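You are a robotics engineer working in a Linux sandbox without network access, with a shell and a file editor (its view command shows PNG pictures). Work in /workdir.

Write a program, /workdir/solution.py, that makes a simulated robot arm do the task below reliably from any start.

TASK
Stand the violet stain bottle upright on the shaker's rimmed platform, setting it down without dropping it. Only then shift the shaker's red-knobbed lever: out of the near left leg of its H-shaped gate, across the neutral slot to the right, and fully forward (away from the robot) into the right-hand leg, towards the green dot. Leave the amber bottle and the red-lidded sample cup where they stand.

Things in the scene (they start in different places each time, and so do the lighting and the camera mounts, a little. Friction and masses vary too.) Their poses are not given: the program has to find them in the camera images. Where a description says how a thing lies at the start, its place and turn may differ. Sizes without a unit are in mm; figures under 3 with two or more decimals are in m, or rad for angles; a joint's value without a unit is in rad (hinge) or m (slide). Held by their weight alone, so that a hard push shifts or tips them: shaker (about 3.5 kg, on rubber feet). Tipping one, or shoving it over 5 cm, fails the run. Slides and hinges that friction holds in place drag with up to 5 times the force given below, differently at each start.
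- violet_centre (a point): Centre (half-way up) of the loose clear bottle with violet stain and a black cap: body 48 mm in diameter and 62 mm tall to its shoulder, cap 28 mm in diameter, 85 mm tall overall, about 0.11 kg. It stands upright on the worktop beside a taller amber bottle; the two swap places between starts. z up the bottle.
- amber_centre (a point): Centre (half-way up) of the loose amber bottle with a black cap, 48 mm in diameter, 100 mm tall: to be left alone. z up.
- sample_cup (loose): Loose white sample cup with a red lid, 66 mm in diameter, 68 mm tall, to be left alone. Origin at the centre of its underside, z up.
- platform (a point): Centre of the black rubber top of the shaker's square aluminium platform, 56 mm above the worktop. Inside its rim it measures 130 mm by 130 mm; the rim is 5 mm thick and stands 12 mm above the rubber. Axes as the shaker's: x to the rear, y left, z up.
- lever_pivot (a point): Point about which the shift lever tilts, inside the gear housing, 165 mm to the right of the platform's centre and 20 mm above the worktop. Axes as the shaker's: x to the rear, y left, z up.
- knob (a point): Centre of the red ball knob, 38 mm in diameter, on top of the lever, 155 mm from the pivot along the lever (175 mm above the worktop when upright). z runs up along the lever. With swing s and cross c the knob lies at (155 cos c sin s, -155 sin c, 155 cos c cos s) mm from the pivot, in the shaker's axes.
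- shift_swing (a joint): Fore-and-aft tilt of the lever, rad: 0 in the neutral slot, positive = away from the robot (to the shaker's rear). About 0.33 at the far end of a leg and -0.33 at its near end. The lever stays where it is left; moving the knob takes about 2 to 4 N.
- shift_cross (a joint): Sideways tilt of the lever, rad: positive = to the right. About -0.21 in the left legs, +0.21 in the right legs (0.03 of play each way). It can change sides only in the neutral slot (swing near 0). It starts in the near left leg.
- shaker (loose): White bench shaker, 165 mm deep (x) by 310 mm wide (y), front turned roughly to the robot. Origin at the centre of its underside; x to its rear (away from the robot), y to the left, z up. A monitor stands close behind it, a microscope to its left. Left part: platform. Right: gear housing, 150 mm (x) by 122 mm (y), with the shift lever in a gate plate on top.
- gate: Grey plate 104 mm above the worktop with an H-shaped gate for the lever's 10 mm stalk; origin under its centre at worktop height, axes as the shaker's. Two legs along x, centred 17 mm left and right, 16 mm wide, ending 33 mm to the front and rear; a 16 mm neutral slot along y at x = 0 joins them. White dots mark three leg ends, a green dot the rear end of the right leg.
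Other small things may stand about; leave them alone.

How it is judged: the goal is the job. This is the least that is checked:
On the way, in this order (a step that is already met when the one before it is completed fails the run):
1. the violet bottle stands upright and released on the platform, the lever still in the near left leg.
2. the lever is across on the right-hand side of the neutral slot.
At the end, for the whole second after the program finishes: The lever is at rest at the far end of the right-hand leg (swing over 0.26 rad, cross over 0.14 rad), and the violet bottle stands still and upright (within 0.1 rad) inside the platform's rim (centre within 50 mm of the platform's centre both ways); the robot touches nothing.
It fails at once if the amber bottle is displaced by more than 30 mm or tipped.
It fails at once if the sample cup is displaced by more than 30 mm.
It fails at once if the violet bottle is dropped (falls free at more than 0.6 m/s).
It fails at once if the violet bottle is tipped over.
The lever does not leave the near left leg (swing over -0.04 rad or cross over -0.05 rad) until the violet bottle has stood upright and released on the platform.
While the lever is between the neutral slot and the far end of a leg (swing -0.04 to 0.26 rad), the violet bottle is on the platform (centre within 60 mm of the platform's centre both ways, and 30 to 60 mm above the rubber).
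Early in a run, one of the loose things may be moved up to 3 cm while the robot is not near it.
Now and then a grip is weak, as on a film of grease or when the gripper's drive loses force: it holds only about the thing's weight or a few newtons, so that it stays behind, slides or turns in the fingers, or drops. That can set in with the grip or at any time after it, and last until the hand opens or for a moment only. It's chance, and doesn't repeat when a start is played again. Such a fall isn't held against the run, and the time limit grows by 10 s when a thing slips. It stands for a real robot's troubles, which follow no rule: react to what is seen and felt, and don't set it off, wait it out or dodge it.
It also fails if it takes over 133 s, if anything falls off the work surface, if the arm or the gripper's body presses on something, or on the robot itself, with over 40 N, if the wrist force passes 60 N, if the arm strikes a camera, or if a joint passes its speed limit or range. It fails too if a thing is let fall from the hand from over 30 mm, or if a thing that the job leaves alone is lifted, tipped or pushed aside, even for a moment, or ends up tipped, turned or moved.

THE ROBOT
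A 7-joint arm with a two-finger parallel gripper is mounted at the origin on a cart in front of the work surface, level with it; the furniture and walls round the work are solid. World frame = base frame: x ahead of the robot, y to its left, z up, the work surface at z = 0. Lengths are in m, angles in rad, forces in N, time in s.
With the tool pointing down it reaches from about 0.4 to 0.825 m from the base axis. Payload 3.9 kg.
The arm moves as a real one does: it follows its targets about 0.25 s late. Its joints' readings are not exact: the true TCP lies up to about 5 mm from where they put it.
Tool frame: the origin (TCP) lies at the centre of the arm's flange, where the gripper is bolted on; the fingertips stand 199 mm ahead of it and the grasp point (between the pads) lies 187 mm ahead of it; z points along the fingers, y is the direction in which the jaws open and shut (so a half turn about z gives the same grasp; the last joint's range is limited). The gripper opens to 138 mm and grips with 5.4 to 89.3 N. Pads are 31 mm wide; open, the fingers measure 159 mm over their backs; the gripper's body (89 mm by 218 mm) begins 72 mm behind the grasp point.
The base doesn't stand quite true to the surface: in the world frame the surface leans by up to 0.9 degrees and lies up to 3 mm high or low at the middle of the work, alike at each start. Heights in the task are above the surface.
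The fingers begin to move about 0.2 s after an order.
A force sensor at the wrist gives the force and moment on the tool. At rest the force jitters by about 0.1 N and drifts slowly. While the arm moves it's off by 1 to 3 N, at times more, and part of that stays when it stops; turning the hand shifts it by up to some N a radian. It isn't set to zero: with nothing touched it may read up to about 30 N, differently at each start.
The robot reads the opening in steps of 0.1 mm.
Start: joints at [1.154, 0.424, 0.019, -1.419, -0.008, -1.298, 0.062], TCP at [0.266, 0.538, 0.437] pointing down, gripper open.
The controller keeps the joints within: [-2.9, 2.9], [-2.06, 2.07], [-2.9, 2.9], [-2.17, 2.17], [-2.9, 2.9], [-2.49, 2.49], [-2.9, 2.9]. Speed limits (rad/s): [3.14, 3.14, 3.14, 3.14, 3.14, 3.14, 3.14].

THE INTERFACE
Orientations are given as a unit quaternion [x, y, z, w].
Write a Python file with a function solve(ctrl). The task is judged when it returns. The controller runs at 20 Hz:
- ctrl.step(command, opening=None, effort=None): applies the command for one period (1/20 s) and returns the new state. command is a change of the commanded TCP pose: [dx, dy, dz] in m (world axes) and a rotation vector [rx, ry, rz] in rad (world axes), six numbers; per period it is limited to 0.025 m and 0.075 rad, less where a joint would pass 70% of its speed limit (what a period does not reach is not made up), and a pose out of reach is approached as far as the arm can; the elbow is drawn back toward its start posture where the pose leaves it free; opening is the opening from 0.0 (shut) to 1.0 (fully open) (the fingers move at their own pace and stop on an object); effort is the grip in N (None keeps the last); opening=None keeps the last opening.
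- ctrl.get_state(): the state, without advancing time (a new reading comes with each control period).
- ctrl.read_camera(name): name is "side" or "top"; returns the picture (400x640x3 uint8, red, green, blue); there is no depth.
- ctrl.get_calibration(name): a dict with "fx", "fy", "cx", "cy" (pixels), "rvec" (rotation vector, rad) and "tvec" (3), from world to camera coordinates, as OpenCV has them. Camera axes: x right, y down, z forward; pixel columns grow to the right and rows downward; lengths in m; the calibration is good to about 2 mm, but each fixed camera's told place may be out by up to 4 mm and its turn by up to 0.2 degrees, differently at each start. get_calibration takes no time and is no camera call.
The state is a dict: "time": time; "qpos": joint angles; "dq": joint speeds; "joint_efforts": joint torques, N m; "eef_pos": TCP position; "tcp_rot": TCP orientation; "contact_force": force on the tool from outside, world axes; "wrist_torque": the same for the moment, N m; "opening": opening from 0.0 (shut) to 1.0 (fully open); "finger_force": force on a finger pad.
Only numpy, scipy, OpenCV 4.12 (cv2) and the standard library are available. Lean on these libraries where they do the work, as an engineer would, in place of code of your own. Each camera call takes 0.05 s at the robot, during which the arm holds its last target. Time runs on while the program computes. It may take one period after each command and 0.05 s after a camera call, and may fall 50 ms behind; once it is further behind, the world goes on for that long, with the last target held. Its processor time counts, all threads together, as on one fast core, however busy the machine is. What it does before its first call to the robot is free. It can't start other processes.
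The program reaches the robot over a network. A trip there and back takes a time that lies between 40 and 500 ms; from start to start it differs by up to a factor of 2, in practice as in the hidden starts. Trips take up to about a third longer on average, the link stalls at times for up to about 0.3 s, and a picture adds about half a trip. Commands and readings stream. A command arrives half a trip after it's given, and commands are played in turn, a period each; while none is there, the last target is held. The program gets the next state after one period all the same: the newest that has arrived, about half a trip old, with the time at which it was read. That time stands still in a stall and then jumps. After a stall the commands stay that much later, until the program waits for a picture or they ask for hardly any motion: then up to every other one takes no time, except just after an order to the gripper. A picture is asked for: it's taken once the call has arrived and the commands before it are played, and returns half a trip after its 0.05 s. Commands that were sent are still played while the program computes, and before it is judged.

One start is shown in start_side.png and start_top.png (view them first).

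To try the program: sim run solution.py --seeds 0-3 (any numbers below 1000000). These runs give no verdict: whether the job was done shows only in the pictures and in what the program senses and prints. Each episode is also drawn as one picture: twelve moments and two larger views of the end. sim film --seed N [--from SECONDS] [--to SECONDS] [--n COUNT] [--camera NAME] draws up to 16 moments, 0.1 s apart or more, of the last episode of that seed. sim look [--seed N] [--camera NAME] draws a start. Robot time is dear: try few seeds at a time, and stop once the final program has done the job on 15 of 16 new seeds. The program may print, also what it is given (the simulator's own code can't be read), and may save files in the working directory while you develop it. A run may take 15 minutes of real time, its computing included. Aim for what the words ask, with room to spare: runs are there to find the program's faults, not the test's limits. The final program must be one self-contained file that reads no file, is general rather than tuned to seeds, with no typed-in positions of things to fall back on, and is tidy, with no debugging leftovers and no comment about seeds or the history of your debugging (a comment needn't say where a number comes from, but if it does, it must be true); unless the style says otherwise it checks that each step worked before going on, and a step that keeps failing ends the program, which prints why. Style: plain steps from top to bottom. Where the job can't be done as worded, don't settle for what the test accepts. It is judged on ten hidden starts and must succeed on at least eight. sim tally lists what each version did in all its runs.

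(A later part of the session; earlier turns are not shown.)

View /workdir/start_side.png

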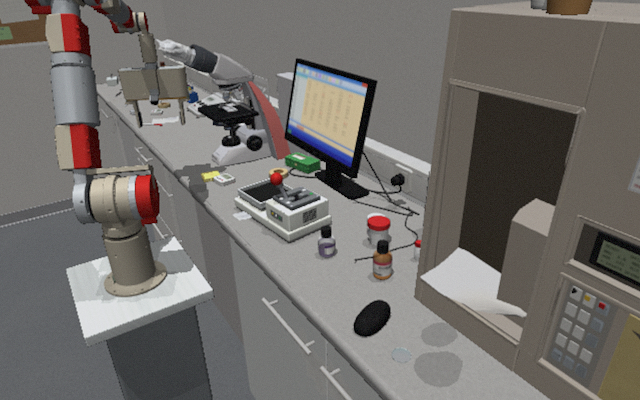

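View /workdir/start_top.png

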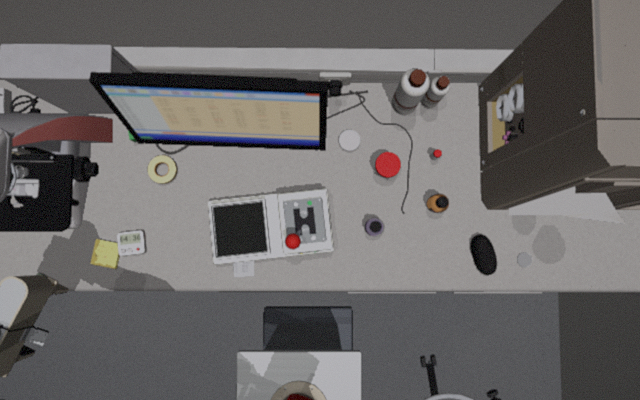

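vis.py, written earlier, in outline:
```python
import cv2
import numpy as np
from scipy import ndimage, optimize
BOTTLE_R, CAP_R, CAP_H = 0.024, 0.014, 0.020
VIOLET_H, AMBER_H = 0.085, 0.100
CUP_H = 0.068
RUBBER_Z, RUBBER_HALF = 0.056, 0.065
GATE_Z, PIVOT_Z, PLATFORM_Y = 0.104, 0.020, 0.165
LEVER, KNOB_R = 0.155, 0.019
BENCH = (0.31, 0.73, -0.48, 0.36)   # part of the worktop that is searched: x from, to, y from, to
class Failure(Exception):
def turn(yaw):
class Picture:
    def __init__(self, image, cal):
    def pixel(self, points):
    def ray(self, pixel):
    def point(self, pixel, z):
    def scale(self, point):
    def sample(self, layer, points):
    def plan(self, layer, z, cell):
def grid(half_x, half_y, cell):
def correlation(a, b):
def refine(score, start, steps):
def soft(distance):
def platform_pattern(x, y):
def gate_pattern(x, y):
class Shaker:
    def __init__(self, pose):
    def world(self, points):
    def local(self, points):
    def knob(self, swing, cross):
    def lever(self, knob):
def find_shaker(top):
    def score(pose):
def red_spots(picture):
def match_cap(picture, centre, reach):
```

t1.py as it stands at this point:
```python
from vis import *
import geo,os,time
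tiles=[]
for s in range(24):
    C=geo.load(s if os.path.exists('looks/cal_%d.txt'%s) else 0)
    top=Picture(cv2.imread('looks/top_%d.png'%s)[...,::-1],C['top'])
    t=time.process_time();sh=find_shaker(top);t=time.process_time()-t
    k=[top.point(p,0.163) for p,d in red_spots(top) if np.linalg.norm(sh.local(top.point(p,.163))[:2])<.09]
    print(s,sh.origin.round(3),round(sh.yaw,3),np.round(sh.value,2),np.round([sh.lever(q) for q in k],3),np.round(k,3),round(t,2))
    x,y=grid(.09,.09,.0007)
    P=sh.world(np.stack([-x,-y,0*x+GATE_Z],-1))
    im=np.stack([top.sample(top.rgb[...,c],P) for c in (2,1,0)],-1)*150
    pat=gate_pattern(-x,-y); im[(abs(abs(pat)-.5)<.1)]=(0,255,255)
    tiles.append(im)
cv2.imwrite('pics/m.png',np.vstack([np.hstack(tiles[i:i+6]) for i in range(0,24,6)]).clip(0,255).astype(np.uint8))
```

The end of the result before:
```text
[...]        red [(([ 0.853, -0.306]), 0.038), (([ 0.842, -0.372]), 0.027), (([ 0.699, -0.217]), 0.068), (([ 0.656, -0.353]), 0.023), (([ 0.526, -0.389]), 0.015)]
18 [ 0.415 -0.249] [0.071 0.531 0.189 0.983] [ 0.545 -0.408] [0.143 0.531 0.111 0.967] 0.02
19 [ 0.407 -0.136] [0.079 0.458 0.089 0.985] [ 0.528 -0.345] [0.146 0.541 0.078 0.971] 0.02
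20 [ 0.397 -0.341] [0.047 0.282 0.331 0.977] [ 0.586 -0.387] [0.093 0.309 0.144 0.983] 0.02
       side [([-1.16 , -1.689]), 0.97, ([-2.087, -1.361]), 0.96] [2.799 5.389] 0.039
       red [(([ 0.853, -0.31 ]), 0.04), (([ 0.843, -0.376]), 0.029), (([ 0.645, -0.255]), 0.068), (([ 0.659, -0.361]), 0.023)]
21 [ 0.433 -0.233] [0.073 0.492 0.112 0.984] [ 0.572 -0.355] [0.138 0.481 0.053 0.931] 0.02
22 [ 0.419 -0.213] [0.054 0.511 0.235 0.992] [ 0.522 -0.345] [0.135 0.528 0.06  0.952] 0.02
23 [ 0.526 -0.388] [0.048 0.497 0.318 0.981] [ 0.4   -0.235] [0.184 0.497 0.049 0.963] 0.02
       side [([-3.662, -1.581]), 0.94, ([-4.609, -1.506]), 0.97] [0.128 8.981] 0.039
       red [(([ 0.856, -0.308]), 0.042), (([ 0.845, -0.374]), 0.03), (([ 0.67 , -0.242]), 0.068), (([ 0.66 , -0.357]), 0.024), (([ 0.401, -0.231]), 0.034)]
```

```bash
cd /workdir; cp vis.py v1.py; cat >> v1.py <<'E'

from scipy.spatial.transform import Rotation
DT=0.05; REACH=0.187; STROKE=0.138
def down(yaw): return Rotation.from_euler('z',yaw)*Rotation.from_euler('x',np.pi)
class Arm:
    def __init__(s,ctrl):
        s.ctrl=ctrl; s.state=ctrl.get_state(); s.pos=s.at(); s.rot=Rotation.from_quat(s.state['tcp_rot'])
    def at(s): return s.state['eef_pos']+Rotation.from_quat(s.state['tcp_rot']).apply([0,0,REACH])
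    def send(s,pos,rot,**k):
        d=pos-rot.apply([0,0,REACH])-(s.pos-s.rot.apply([0,0,REACH]))
        s.state=s.ctrl.step(np.r_[d,(rot*s.rot.inv()).as_rotvec()],**k); s.pos,s.rot=np.array(pos),rot
    def wait(s,t,**k):
        for i in range(round(t/DT)): s.send(s.pos,s.rot,**k); k={}
    def move(s,pos,yaw=None,v=0.2):
        p0,r0=s.pos,s.rot; rv=np.zeros(3) if yaw is None else (down(yaw)*r0.inv()).as_rotvec()
        T=max(1.57*np.linalg.norm(pos-p0)/v,1.57*np.linalg.norm(rv)/0.9,0.3); n=int(T/DT)+1
        for i in range(1,n+1):
            u=.5-.5*np.cos(np.pi*i/n); s.send(p0+u*(pos-p0),Rotation.from_rotvec(u*rv)*r0)
    def settle(s):
        s.wait(1.3); g,gr=s.pos,s.rot; r=Rotation.from_quat(s.state['tcp_rot'])
        print('settle',round(s.state['time'],1),g.round(3),((g-s.at())*1000).round(1),(gr*r.inv()).as_rotvec().round(3),s.state['qpos'].round(2),s.state['contact_force'].round(1))
        if np.linalg.norm(g-s.at())>.001:
            s.pos=s.at(); s.rot=r; s.move(g); s.send(g,gr); s.wait(1.0); print('   ',((g-s.at())*1000).round(1))
    def force(s):
        f=[]
        for i in range(4): s.wait(DT); f.append(s.state['contact_force'])
        return np.mean(f,0)
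def solve(ctrl):
    arm=Arm(ctrl); A=np.array
    look=lambda n:Picture(ctrl.read_camera(n),ctrl.get_calibration(n))
    top=look('top'); look('side')
    sh=find_shaker(top); v,_=find_bottle(top,top.violet,VIOLET_H)
    arm.move(A([.42,.15,.27]),0,.3); arm.move(A([v[0],v[1],.27]),0,.3); arm.wait(.05,opening=.084/STROKE)
    arm.move(A([v[0],v[1],.17])); arm.settle(); look('side'); look('top')
    arm.move(A([v[0],v[1],.046]),v=.1); arm.settle(); look('side')
    arm.wait(2,opening=0,effort=15); print('open',arm.state['opening']*STROKE,arm.state['finger_force'],arm.force())
    look('side')
    arm.move(A([v[0],v[1],.205]),v=.15); arm.settle(); look('side'); look('top')
    arm.move(sh.world([.02,-.06,.205]));arm.move(sh.world([.02,.18,.205]));arm.move(sh.world([0,.18,.125]),v=.1);arm.settle();look('side')
    f0=arm.force()
    for i in range(120):
        arm.send(arm.pos-[0,0,.0003],arm.rot)
        if arm.state['contact_force'][2]-f0[2]>4: break
    print('touch',arm.at(),arm.pos); arm.wait(1); print(arm.at(),arm.force()-f0)
    arm.wait(1.5,opening=.084/STROKE); arm.move(A([*arm.pos[:2],.27])); arm.move(A([.3,.38,.27]),0,.3); arm.settle()
    top=look('top'); look('side'); sh=find_shaker(top)
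    k=[top.point(p,0.166) for p,d in red_spots(top) if np.linalg.norm(sh.local(top.point(p,.163))[:2])<.09][0]
    s0,c0=sh.lever(k); k=sh.knob(s0,c0); print(s0,c0,k)
    arm.move(A([k[0],k[1],.27]),0,.3); arm.move(k,v=.1); arm.settle(); f0=arm.force(); look('side')
    arm.wait(2,opening=0,effort=15); print('open',arm.state['opening']*STROKE,arm.state['finger_force'],arm.force()-f0)
    q=A([s0,c0])
    for g in ([0,-.2],[0,.21],[.31,.21]):
        n=int(np.linalg.norm(g-q)*LEVER/.02/DT)
        for u in np.linspace(q,g,n):
            arm.send(sh.knob(*u),arm.rot)
            if np.linalg.norm(arm.state['contact_force']-f0)>25: print('force'); arm.wait(1,opening=.6); return
        q=A(g); arm.wait(1); print(g,arm.force()-f0,(arm.at()-arm.pos)*1000); look('side')
    arm.wait(1.5,opening=.084/STROKE); arm.move(A([*arm.pos[:2],.27])); arm.move(A([.3,.38,.27]),0,.3); arm.settle()
    top=look('top'); look('side')
    print([sh.lever(top.point(p,.163)) for p,d in red_spots(top) if np.linalg.norm(sh.local(top.point(p,.163))[:2])<.09])
E
cat > wrap.txt <<'E'

_solve=solve
class _Log:
    def __init__(s,c): s.c=c; s.steps=[]; s.pics=[]
    def step(s,command,opening=None,effort=None):
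        st=s.c.step(command,opening=opening,effort=effort); s.steps.append((np.array(command),opening,effort,st)); return st
    def get_state(s): return s.c.get_state()
    def get_calibration(s,n): return s.c.get_calibration(n)
    def read_camera(s,n):
        im=s.c.read_camera(n); s.pics.append((n,len(s.steps),im)); return im
def solve(ctrl):
    import pickle
    L=_Log(ctrl)
    try: _solve(L)
    finally: pickle.dump({'steps':L.steps,'pics':L.pics,'cal':{n:ctrl.get_calibration(n) for n in ('top','side')}},open('/workdir/data/last.pkl','wb'))
E
cat > dev.sh <<'E'
#!/bin/bash
cd /workdir; cat $1 wrap.txt > dev.py; shift
for s in "$@"; do rm -f data/last.pkl; sim run dev.py --seeds $s; mv data/last.pkl data/r$s.pkl; done
E
chmod +x dev.sh; time ./dev.sh v1.py 1
```

```text
seed 1: ran (77.13 s, 0.2 s of it while the program computed)
  peaks (forces smoothed over 0.04 s; joint_speed as a share of its limit): {'wrist_N': 26.52, 'joint_speed': 0.23}
  printed:
    settle 8.3 [ 0.509 -0.336  0.17 ] [-3.8  5.2 -4.1] [0.004 0.004 0.003] [-0.45  0.53 -0.13 -1.46  0.07 -1.15 -0.59] [  0.8 -12.7  -6. ]
        [-0.5  0.1 -2.4]
    settle 14.4 [ 0.509 -0.336  0.046] [-0.7 -0.4 -2.4] [ 0.002  0.004 -0.001] [-0.51  0.63 -0.02 -1.63  0.02 -0.87 -0.54] [  0.6 -13.5  -5.6]
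        [ 1.  -1.1  0.6]
    open 0.046924814653292624 15.001367109362036 [  0.43215574 -13.19571408  -4.08970726]
    settle 22.5 [ 0.509 -0.336  0.205] [0.4 0.3 0. ] [-0.    -0.     0.001] [-0.54  0.47  0.01 -1.46 -0.   -1.21 -0.53] [  0.8 -13.   -7.8]
    settle 30.3 [0.476 0.117 0.125] [0.9 0.5 0.3] [ 0.    -0.001  0.001] [ 0.31  0.34 -0.   -1.89  0.   -0.91  0.31] [  0.8 -12.7  -7.7]
        [-0.6 -0.2 -0.2]
    touch [0.47701428 0.11673747 0.10434237] [0.47635351 0.11660847 0.0989    ]
    [0.47714829 0.116712   0.10398855] [-4.74082421  0.39131284 27.54544552]
    settle 44.0 [0.3  0.38 0.27] [-0.8  0.  -0.3] [0.    0.002 0.001] [ 0.89  0.18  0.09 -1.7  -0.02 -1.26  0.99] [  0.9 -13.2  -5.9]
    -0.28014734864639623 -0.20767541198608547 [ 0.46404891 -0.0368187   0.16575661]
    settle 50.9 [ 0.464 -0.037  0.166] [-0.4 -0.3  0.7] [-0.    -0.001  0.   ] [ 0.13  0.28 -0.16 -1.87  0.05 -0.99 -0.06] [  1.2 -13.1  -5.4]
    open 0.03723532490187527 14.99999130377546 [-0.54826628 -2.64071111 -1.1195015 ]
    [0, -0.2] [-5.74036972 -2.19081787 -4.099681  ] [-0.73437086 -0.42387437  0.92693605]
    [0, 0.21] [-4.70405217  5.03973239  7.50504294] [ 5.25024758 15.52455685  3.59067587]
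    [0.31, 0.21] [-4.12352253 -0.77169497  5.94384062] [2.25930824 2.62054223 2.29525269]
    settle 74.0 [0.3  0.38 0.27] [-0.8  0.  -0.3] [0.    0.001 0.   ] [ 0.84  0.17  0.16 -1.71 -0.03 -1.26  1.  ] [  1.3 -13.   -6. ]
    [(np.float64(0.2651356762482904), np.float64(0.1673880288916737))]
seed 1 drawn, picture: /workdir/pics/film_13_1.png
1 run

real	1m13.268s
user	0m0.029s
sys	0m0.013s
```

```bash
cd /workdir; cat > plot.py <<'E'
import pickle,sys,numpy as np,cv2
from scipy.spatial.transform import Rotation as R
import matplotlib; matplotlib.use('Agg'); import matplotlib.pyplot as P
d=pickle.load(open('data/r%s.pkl'%sys.argv[1],'rb'));S=[s[3] for s in d['steps']]
t=np.array([s['time'] for s in S]);a,b=(float(x) for x in sys.argv[2:4]) if len(sys.argv)>2 else (0,999)
m=(t>a)&(t<b);g=lambda k:np.array([s[k] for s in S])
p=g('eef_pos');c=np.cumsum([s[0][:3] for s in d['steps']],0)+p[0]
f,x=P.subplots(5,1,figsize=(16,12),sharex=True)
i0=np.argmax(m)
x[0].plot(t[m],(p[m]-p[i0])*1000);x[0].set_prop_cycle(None);x[0].plot(t[m],(c[m]-c[i0])*1000,':')
x[1].plot(t[m],(g('contact_force')-g('contact_force')[0])[m]);x[2].plot(t[m],g('opening')[m]*138);x[3].plot(t[m],g('finger_force')[m]);x[4].plot(t[m],(g('wrist_torque')-g('wrist_torque')[0])[m])
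for y in x:y.grid()
P.tight_layout();P.savefig('pics/p.png')
E
python3 plot.py 1 49 70; python3 -c "
import pickle,cv2,numpy as np
d=pickle.load(open('data/r1.pkl','rb'))
T=[cv2.resize((im[100:340,190:470] if n=='side' else im[90:330,190:470])[...,::-1],None,fx=1.75,fy=1.75,interpolation=cv2.INTER_CUBIC) for n,i,im in d['pics'][2:]];print(len(T))
T+=[T[0]*0]*(-len(T)%4)
cv2.imwrite('pics/m.png',np.vstack([np.hstack(T[i:i+4]) for i in range(0,len(T),4)]))"
```

View /workdir/pics/m.png

View /workdir/pics/p.png

```text
15
Traceback (most recent call last):
  File "/workdir/plot.py", line 3, in <module>
    import matplotlib; matplotlib.use('Agg'); import matplotlib.pyplot as P
    ^^^^^^^^^^^^^^^^^
ModuleNotFoundError: No module named 'matplotlib'
```

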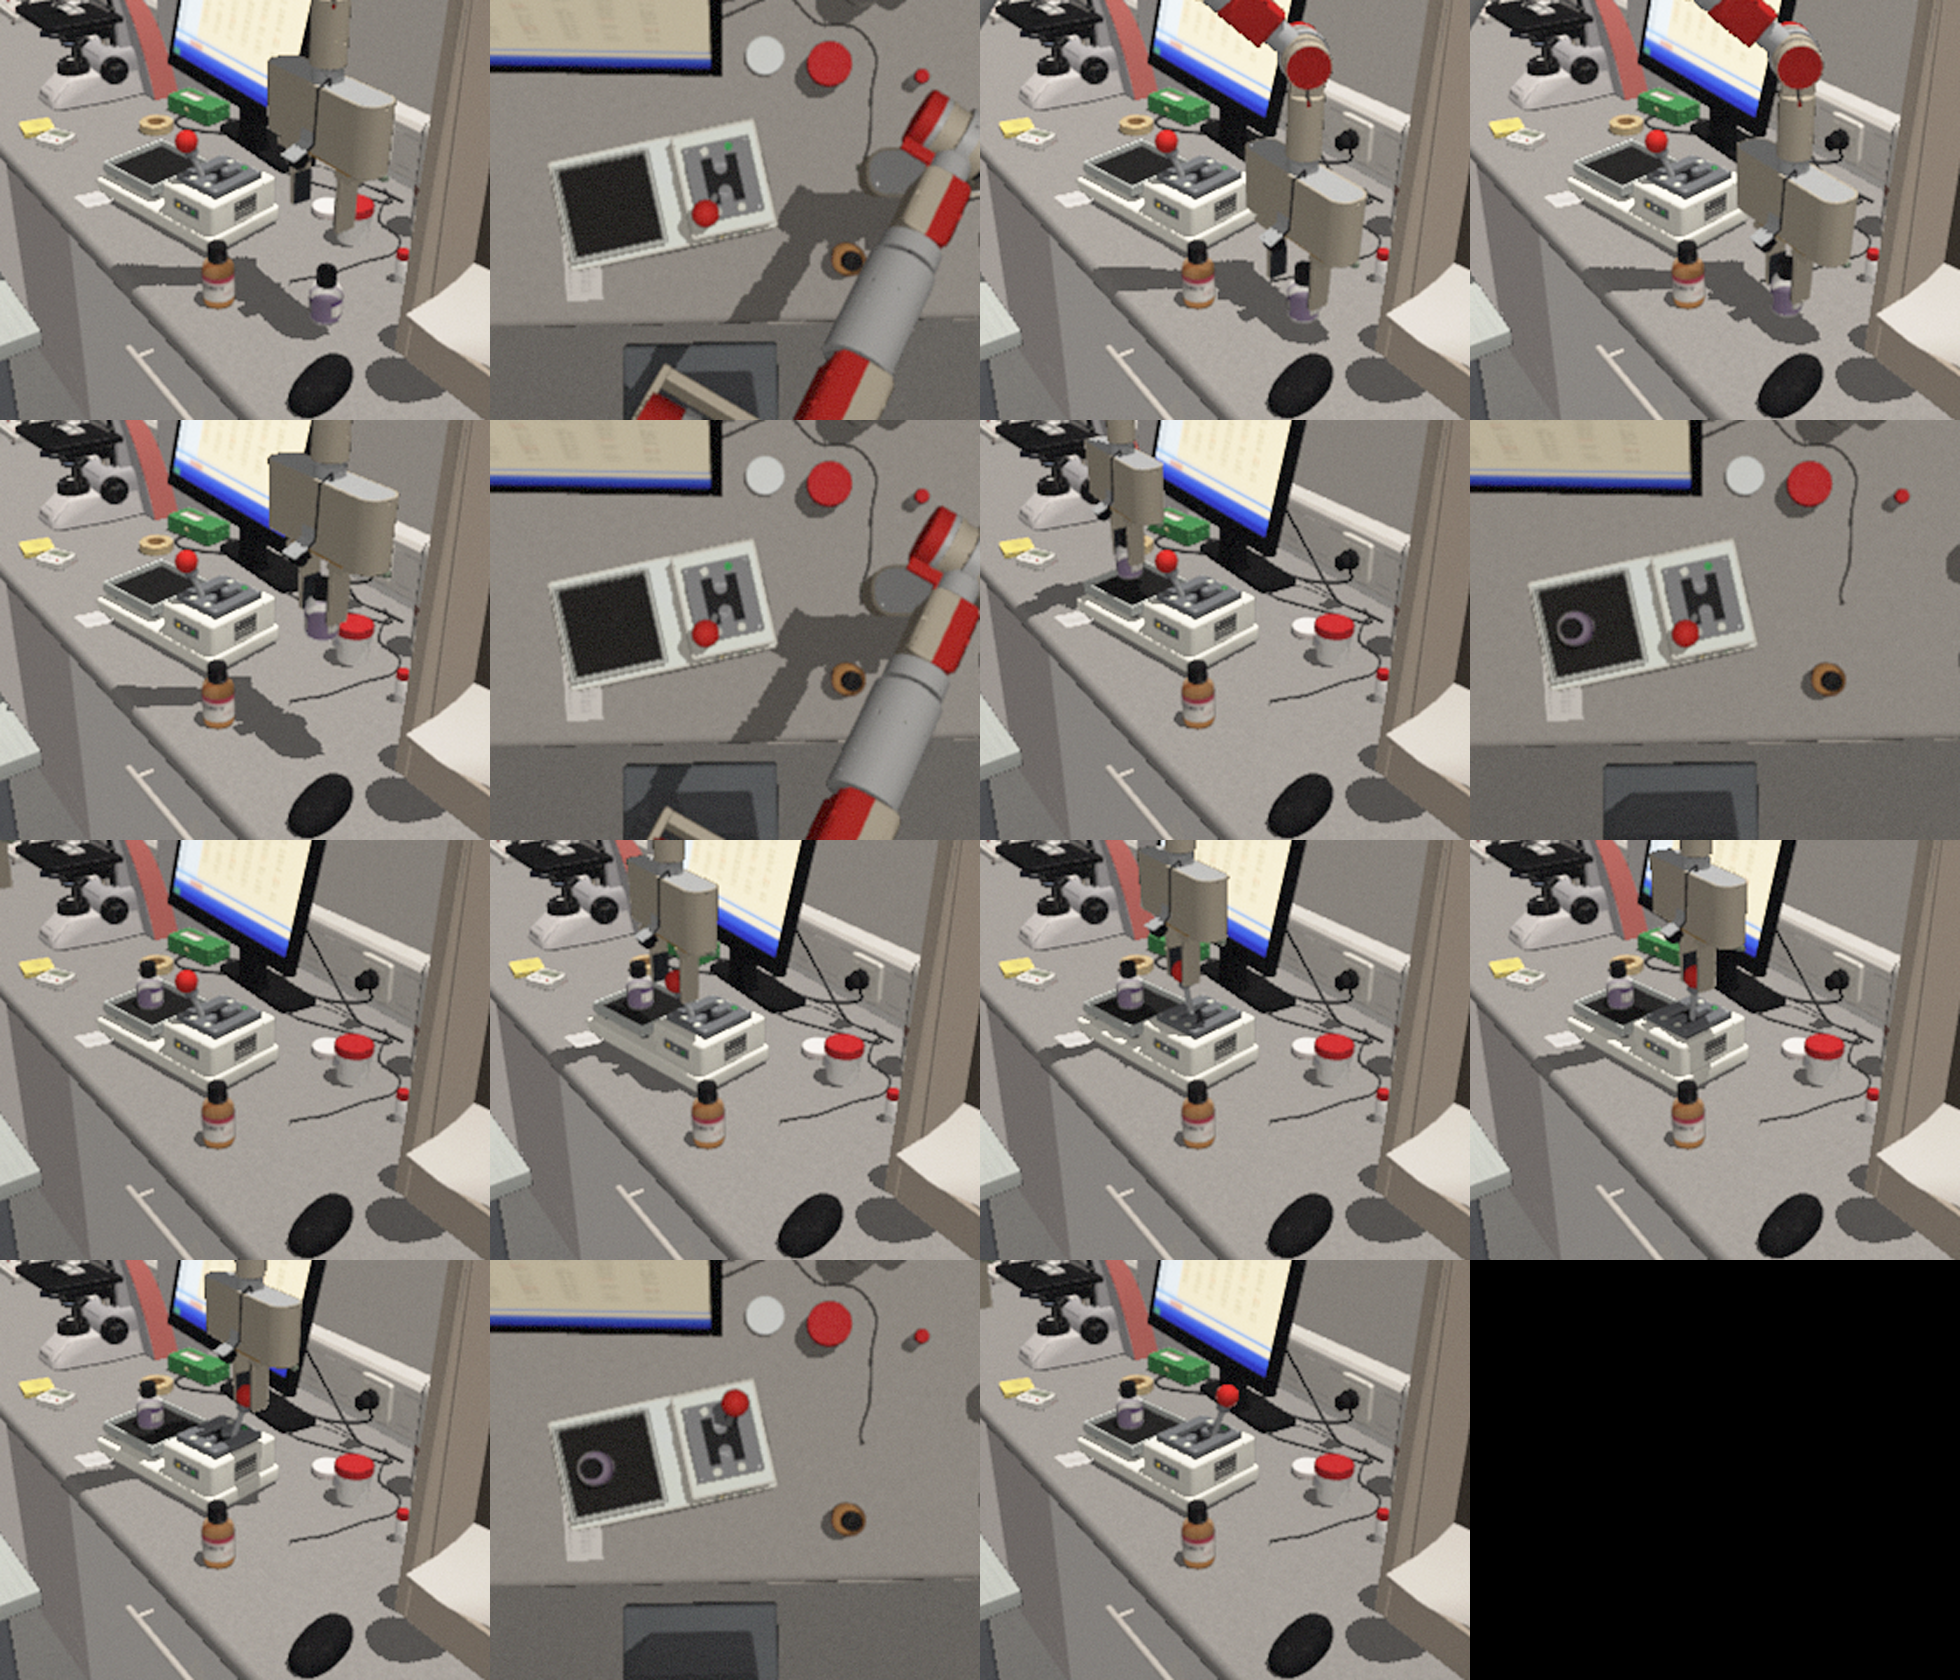

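```text
The path /workdir/pics/p.png does not exist. Please provide a valid path.
```

```bash
cd /workdir; cat > plot.py <<'E'
import pickle,sys,numpy as np,cv2
from scipy.spatial.transform import Rotation as R
d=pickle.load(open('data/r%s.pkl'%sys.argv[1],'rb'));S=[s[3] for s in d['steps']]
t=np.array([s['time'] for s in S]);a,b=(float(x) for x in sys.argv[2:4]) if len(sys.argv)>2 else (0,999)
m=(t>a)&(t<b);g=lambda k:np.array([s[k] for s in S])
p=g('eef_pos');rot=R.from_quat(g('tcp_rot'));gp=p+rot.apply([0,0,.187]);c=np.cumsum([s[0][:3] for s in d['steps']],0)
i0=np.argmax(m)
rows=[('pos mm (thin: cmd)',np.c_[(gp-gp[i0])*1000,(c-c[i0])*1000]),('rot mrad',(rot*rot[i0].inv()).as_rotvec()*1000),('F',g('contact_force')-g('contact_force')[i0]),('opening, ff',np.c_[g('opening')*138,g('finger_force')]),('M',g('wrist_torque')-g('wrist_torque')[i0])]
W,H=1500,260;out=[]
for n,Y in rows:
    im=np.full((H,W,3),255,np.uint8);Y=Y[m];T=t[m];lo,hi=Y.min(),Y.max()+1e-6
    X=lambda v:60+(v-T[0])/(T[-1]-T[0])*(W-70);Z=lambda v:H-20-(v-lo)/(hi-lo)*(H-30)
    st=min(s for s in (.01,.05,.1,.2,.5,1,2,5,10,20,50,100,200,500) if (hi-lo)/s<9)
    for v in np.arange(np.ceil(lo/st)*st,hi,st): cv2.line(im,(60,int(Z(v))),(W,int(Z(v))),(220,)*3);cv2.putText(im,'%g'%round(v,2),(2,int(Z(v))+4),0,.45,(0,0,0))
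    for v in np.arange(np.ceil(T[0]),T[-1],1 if T[-1]-T[0]<40 else 5): cv2.line(im,(int(X(v)),0),(int(X(v)),H-20),(220,)*3);cv2.putText(im,'%d'%v,(int(X(v))-8,H-4),0,.45,(0,0,0))
    for j in range(Y.shape[1]): cv2.polylines(im,[np.c_[X(T),Z(Y[:,j])].astype(np.int32)],False,[(0,0,255),(0,160,0),(255,0,0)][j%3],2 if j<3 else 1)
    cv2.putText(im,n,(70,15),0,.5,(0,0,0));out.append(im)
cv2.imwrite('pics/p.png',np.vstack(out))
E
python3 plot.py 1 30.5 38; cp pics/p.png pics/p2.png; python3 plot.py 1 50 70
```

View /workdir/pics/p.png

View /workdir/pics/p2.png

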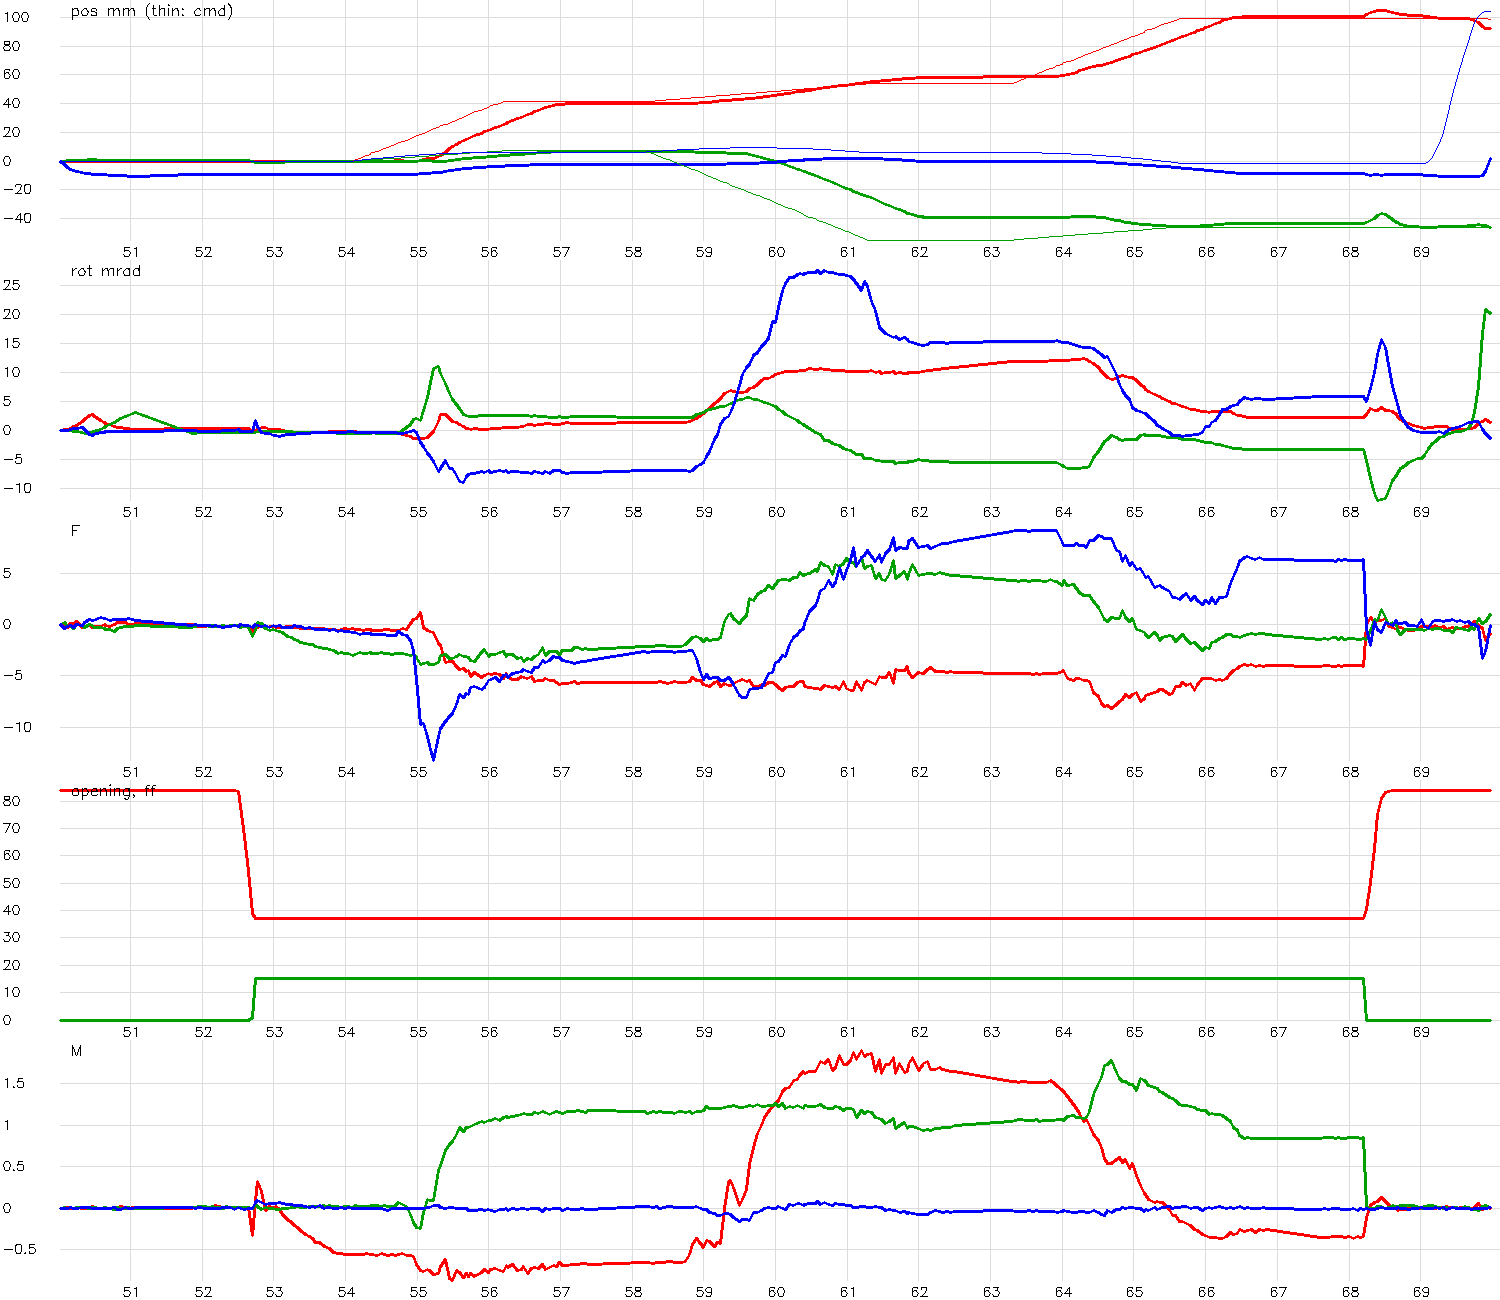

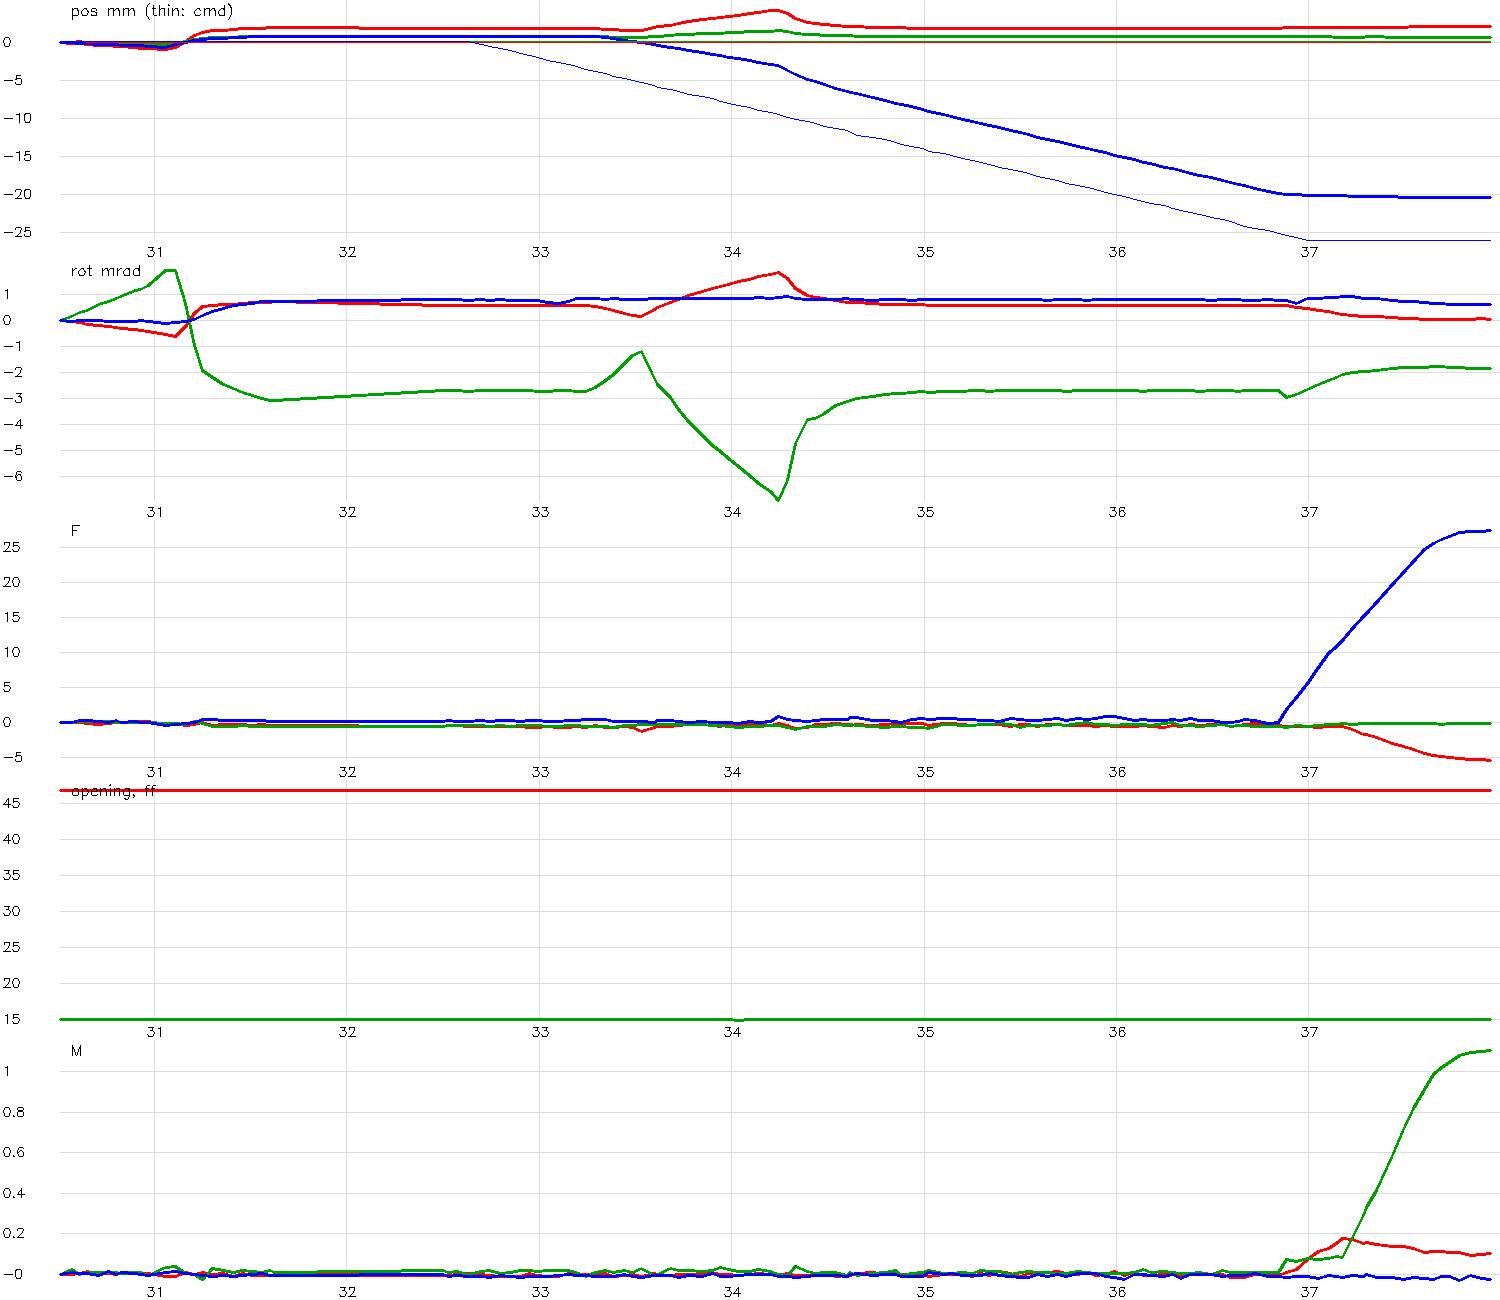

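```bash
cd /workdir; cat > ov.py <<'E'
from vis import *
import pickle
from scipy.spatial.transform import Rotation as R
d=pickle.load(open('data/r1.pkl','rb'))
out=[]
for j in (3,4,8,11):
    n,i,im=d['pics'][j];P=Picture(im,d['cal'][n]);st=d['steps'][i-1][3];r=R.from_quat(st['tcp_rot']);W=lambda p:st['eef_pos']+r.apply(p)
    Z=4;big=cv2.resize(im[...,::-1],None,fx=Z,fy=Z,interpolation=cv2.INTER_CUBIC);px=lambda p:((P.pixel(W(p))+.5)*Z).astype(np.int32)
    for z in (.115,.01): cv2.polylines(big,[px([[.0445*a,.109*b,z] for a,b in((1,1),(1,-1),(-1,-1),(-1,1))])],True,(0,255,0))
    for z in (-.1,-.15,-.2): cv2.polylines(big,[px([[.06*np.cos(a),.06*np.sin(a),z] for a in np.linspace(0,6.28,30)])],True,(255,255,0))
    cv2.polylines(big,[px([[0,0,.199],[0,0,-.2]])],True,(0,255,255));cv2.polylines(big,[px([[0,0,.115],[-.08,0,.115]])],True,(255,0,255))
    for x in (-.06,-.08): cv2.circle(big,px([x,0,.115]),3,(255,0,255))
    c=px([0,0,0.0]);big=cv2.copyMakeBorder(big,400,400,400,400,0);out.append(big[c[1]+20:c[1]+780,c[0]+150:c[0]+650])
cv2.imwrite('pics/m.png',np.hstack(out))
E
python3 ov.py
```

View /workdir/pics/m.png

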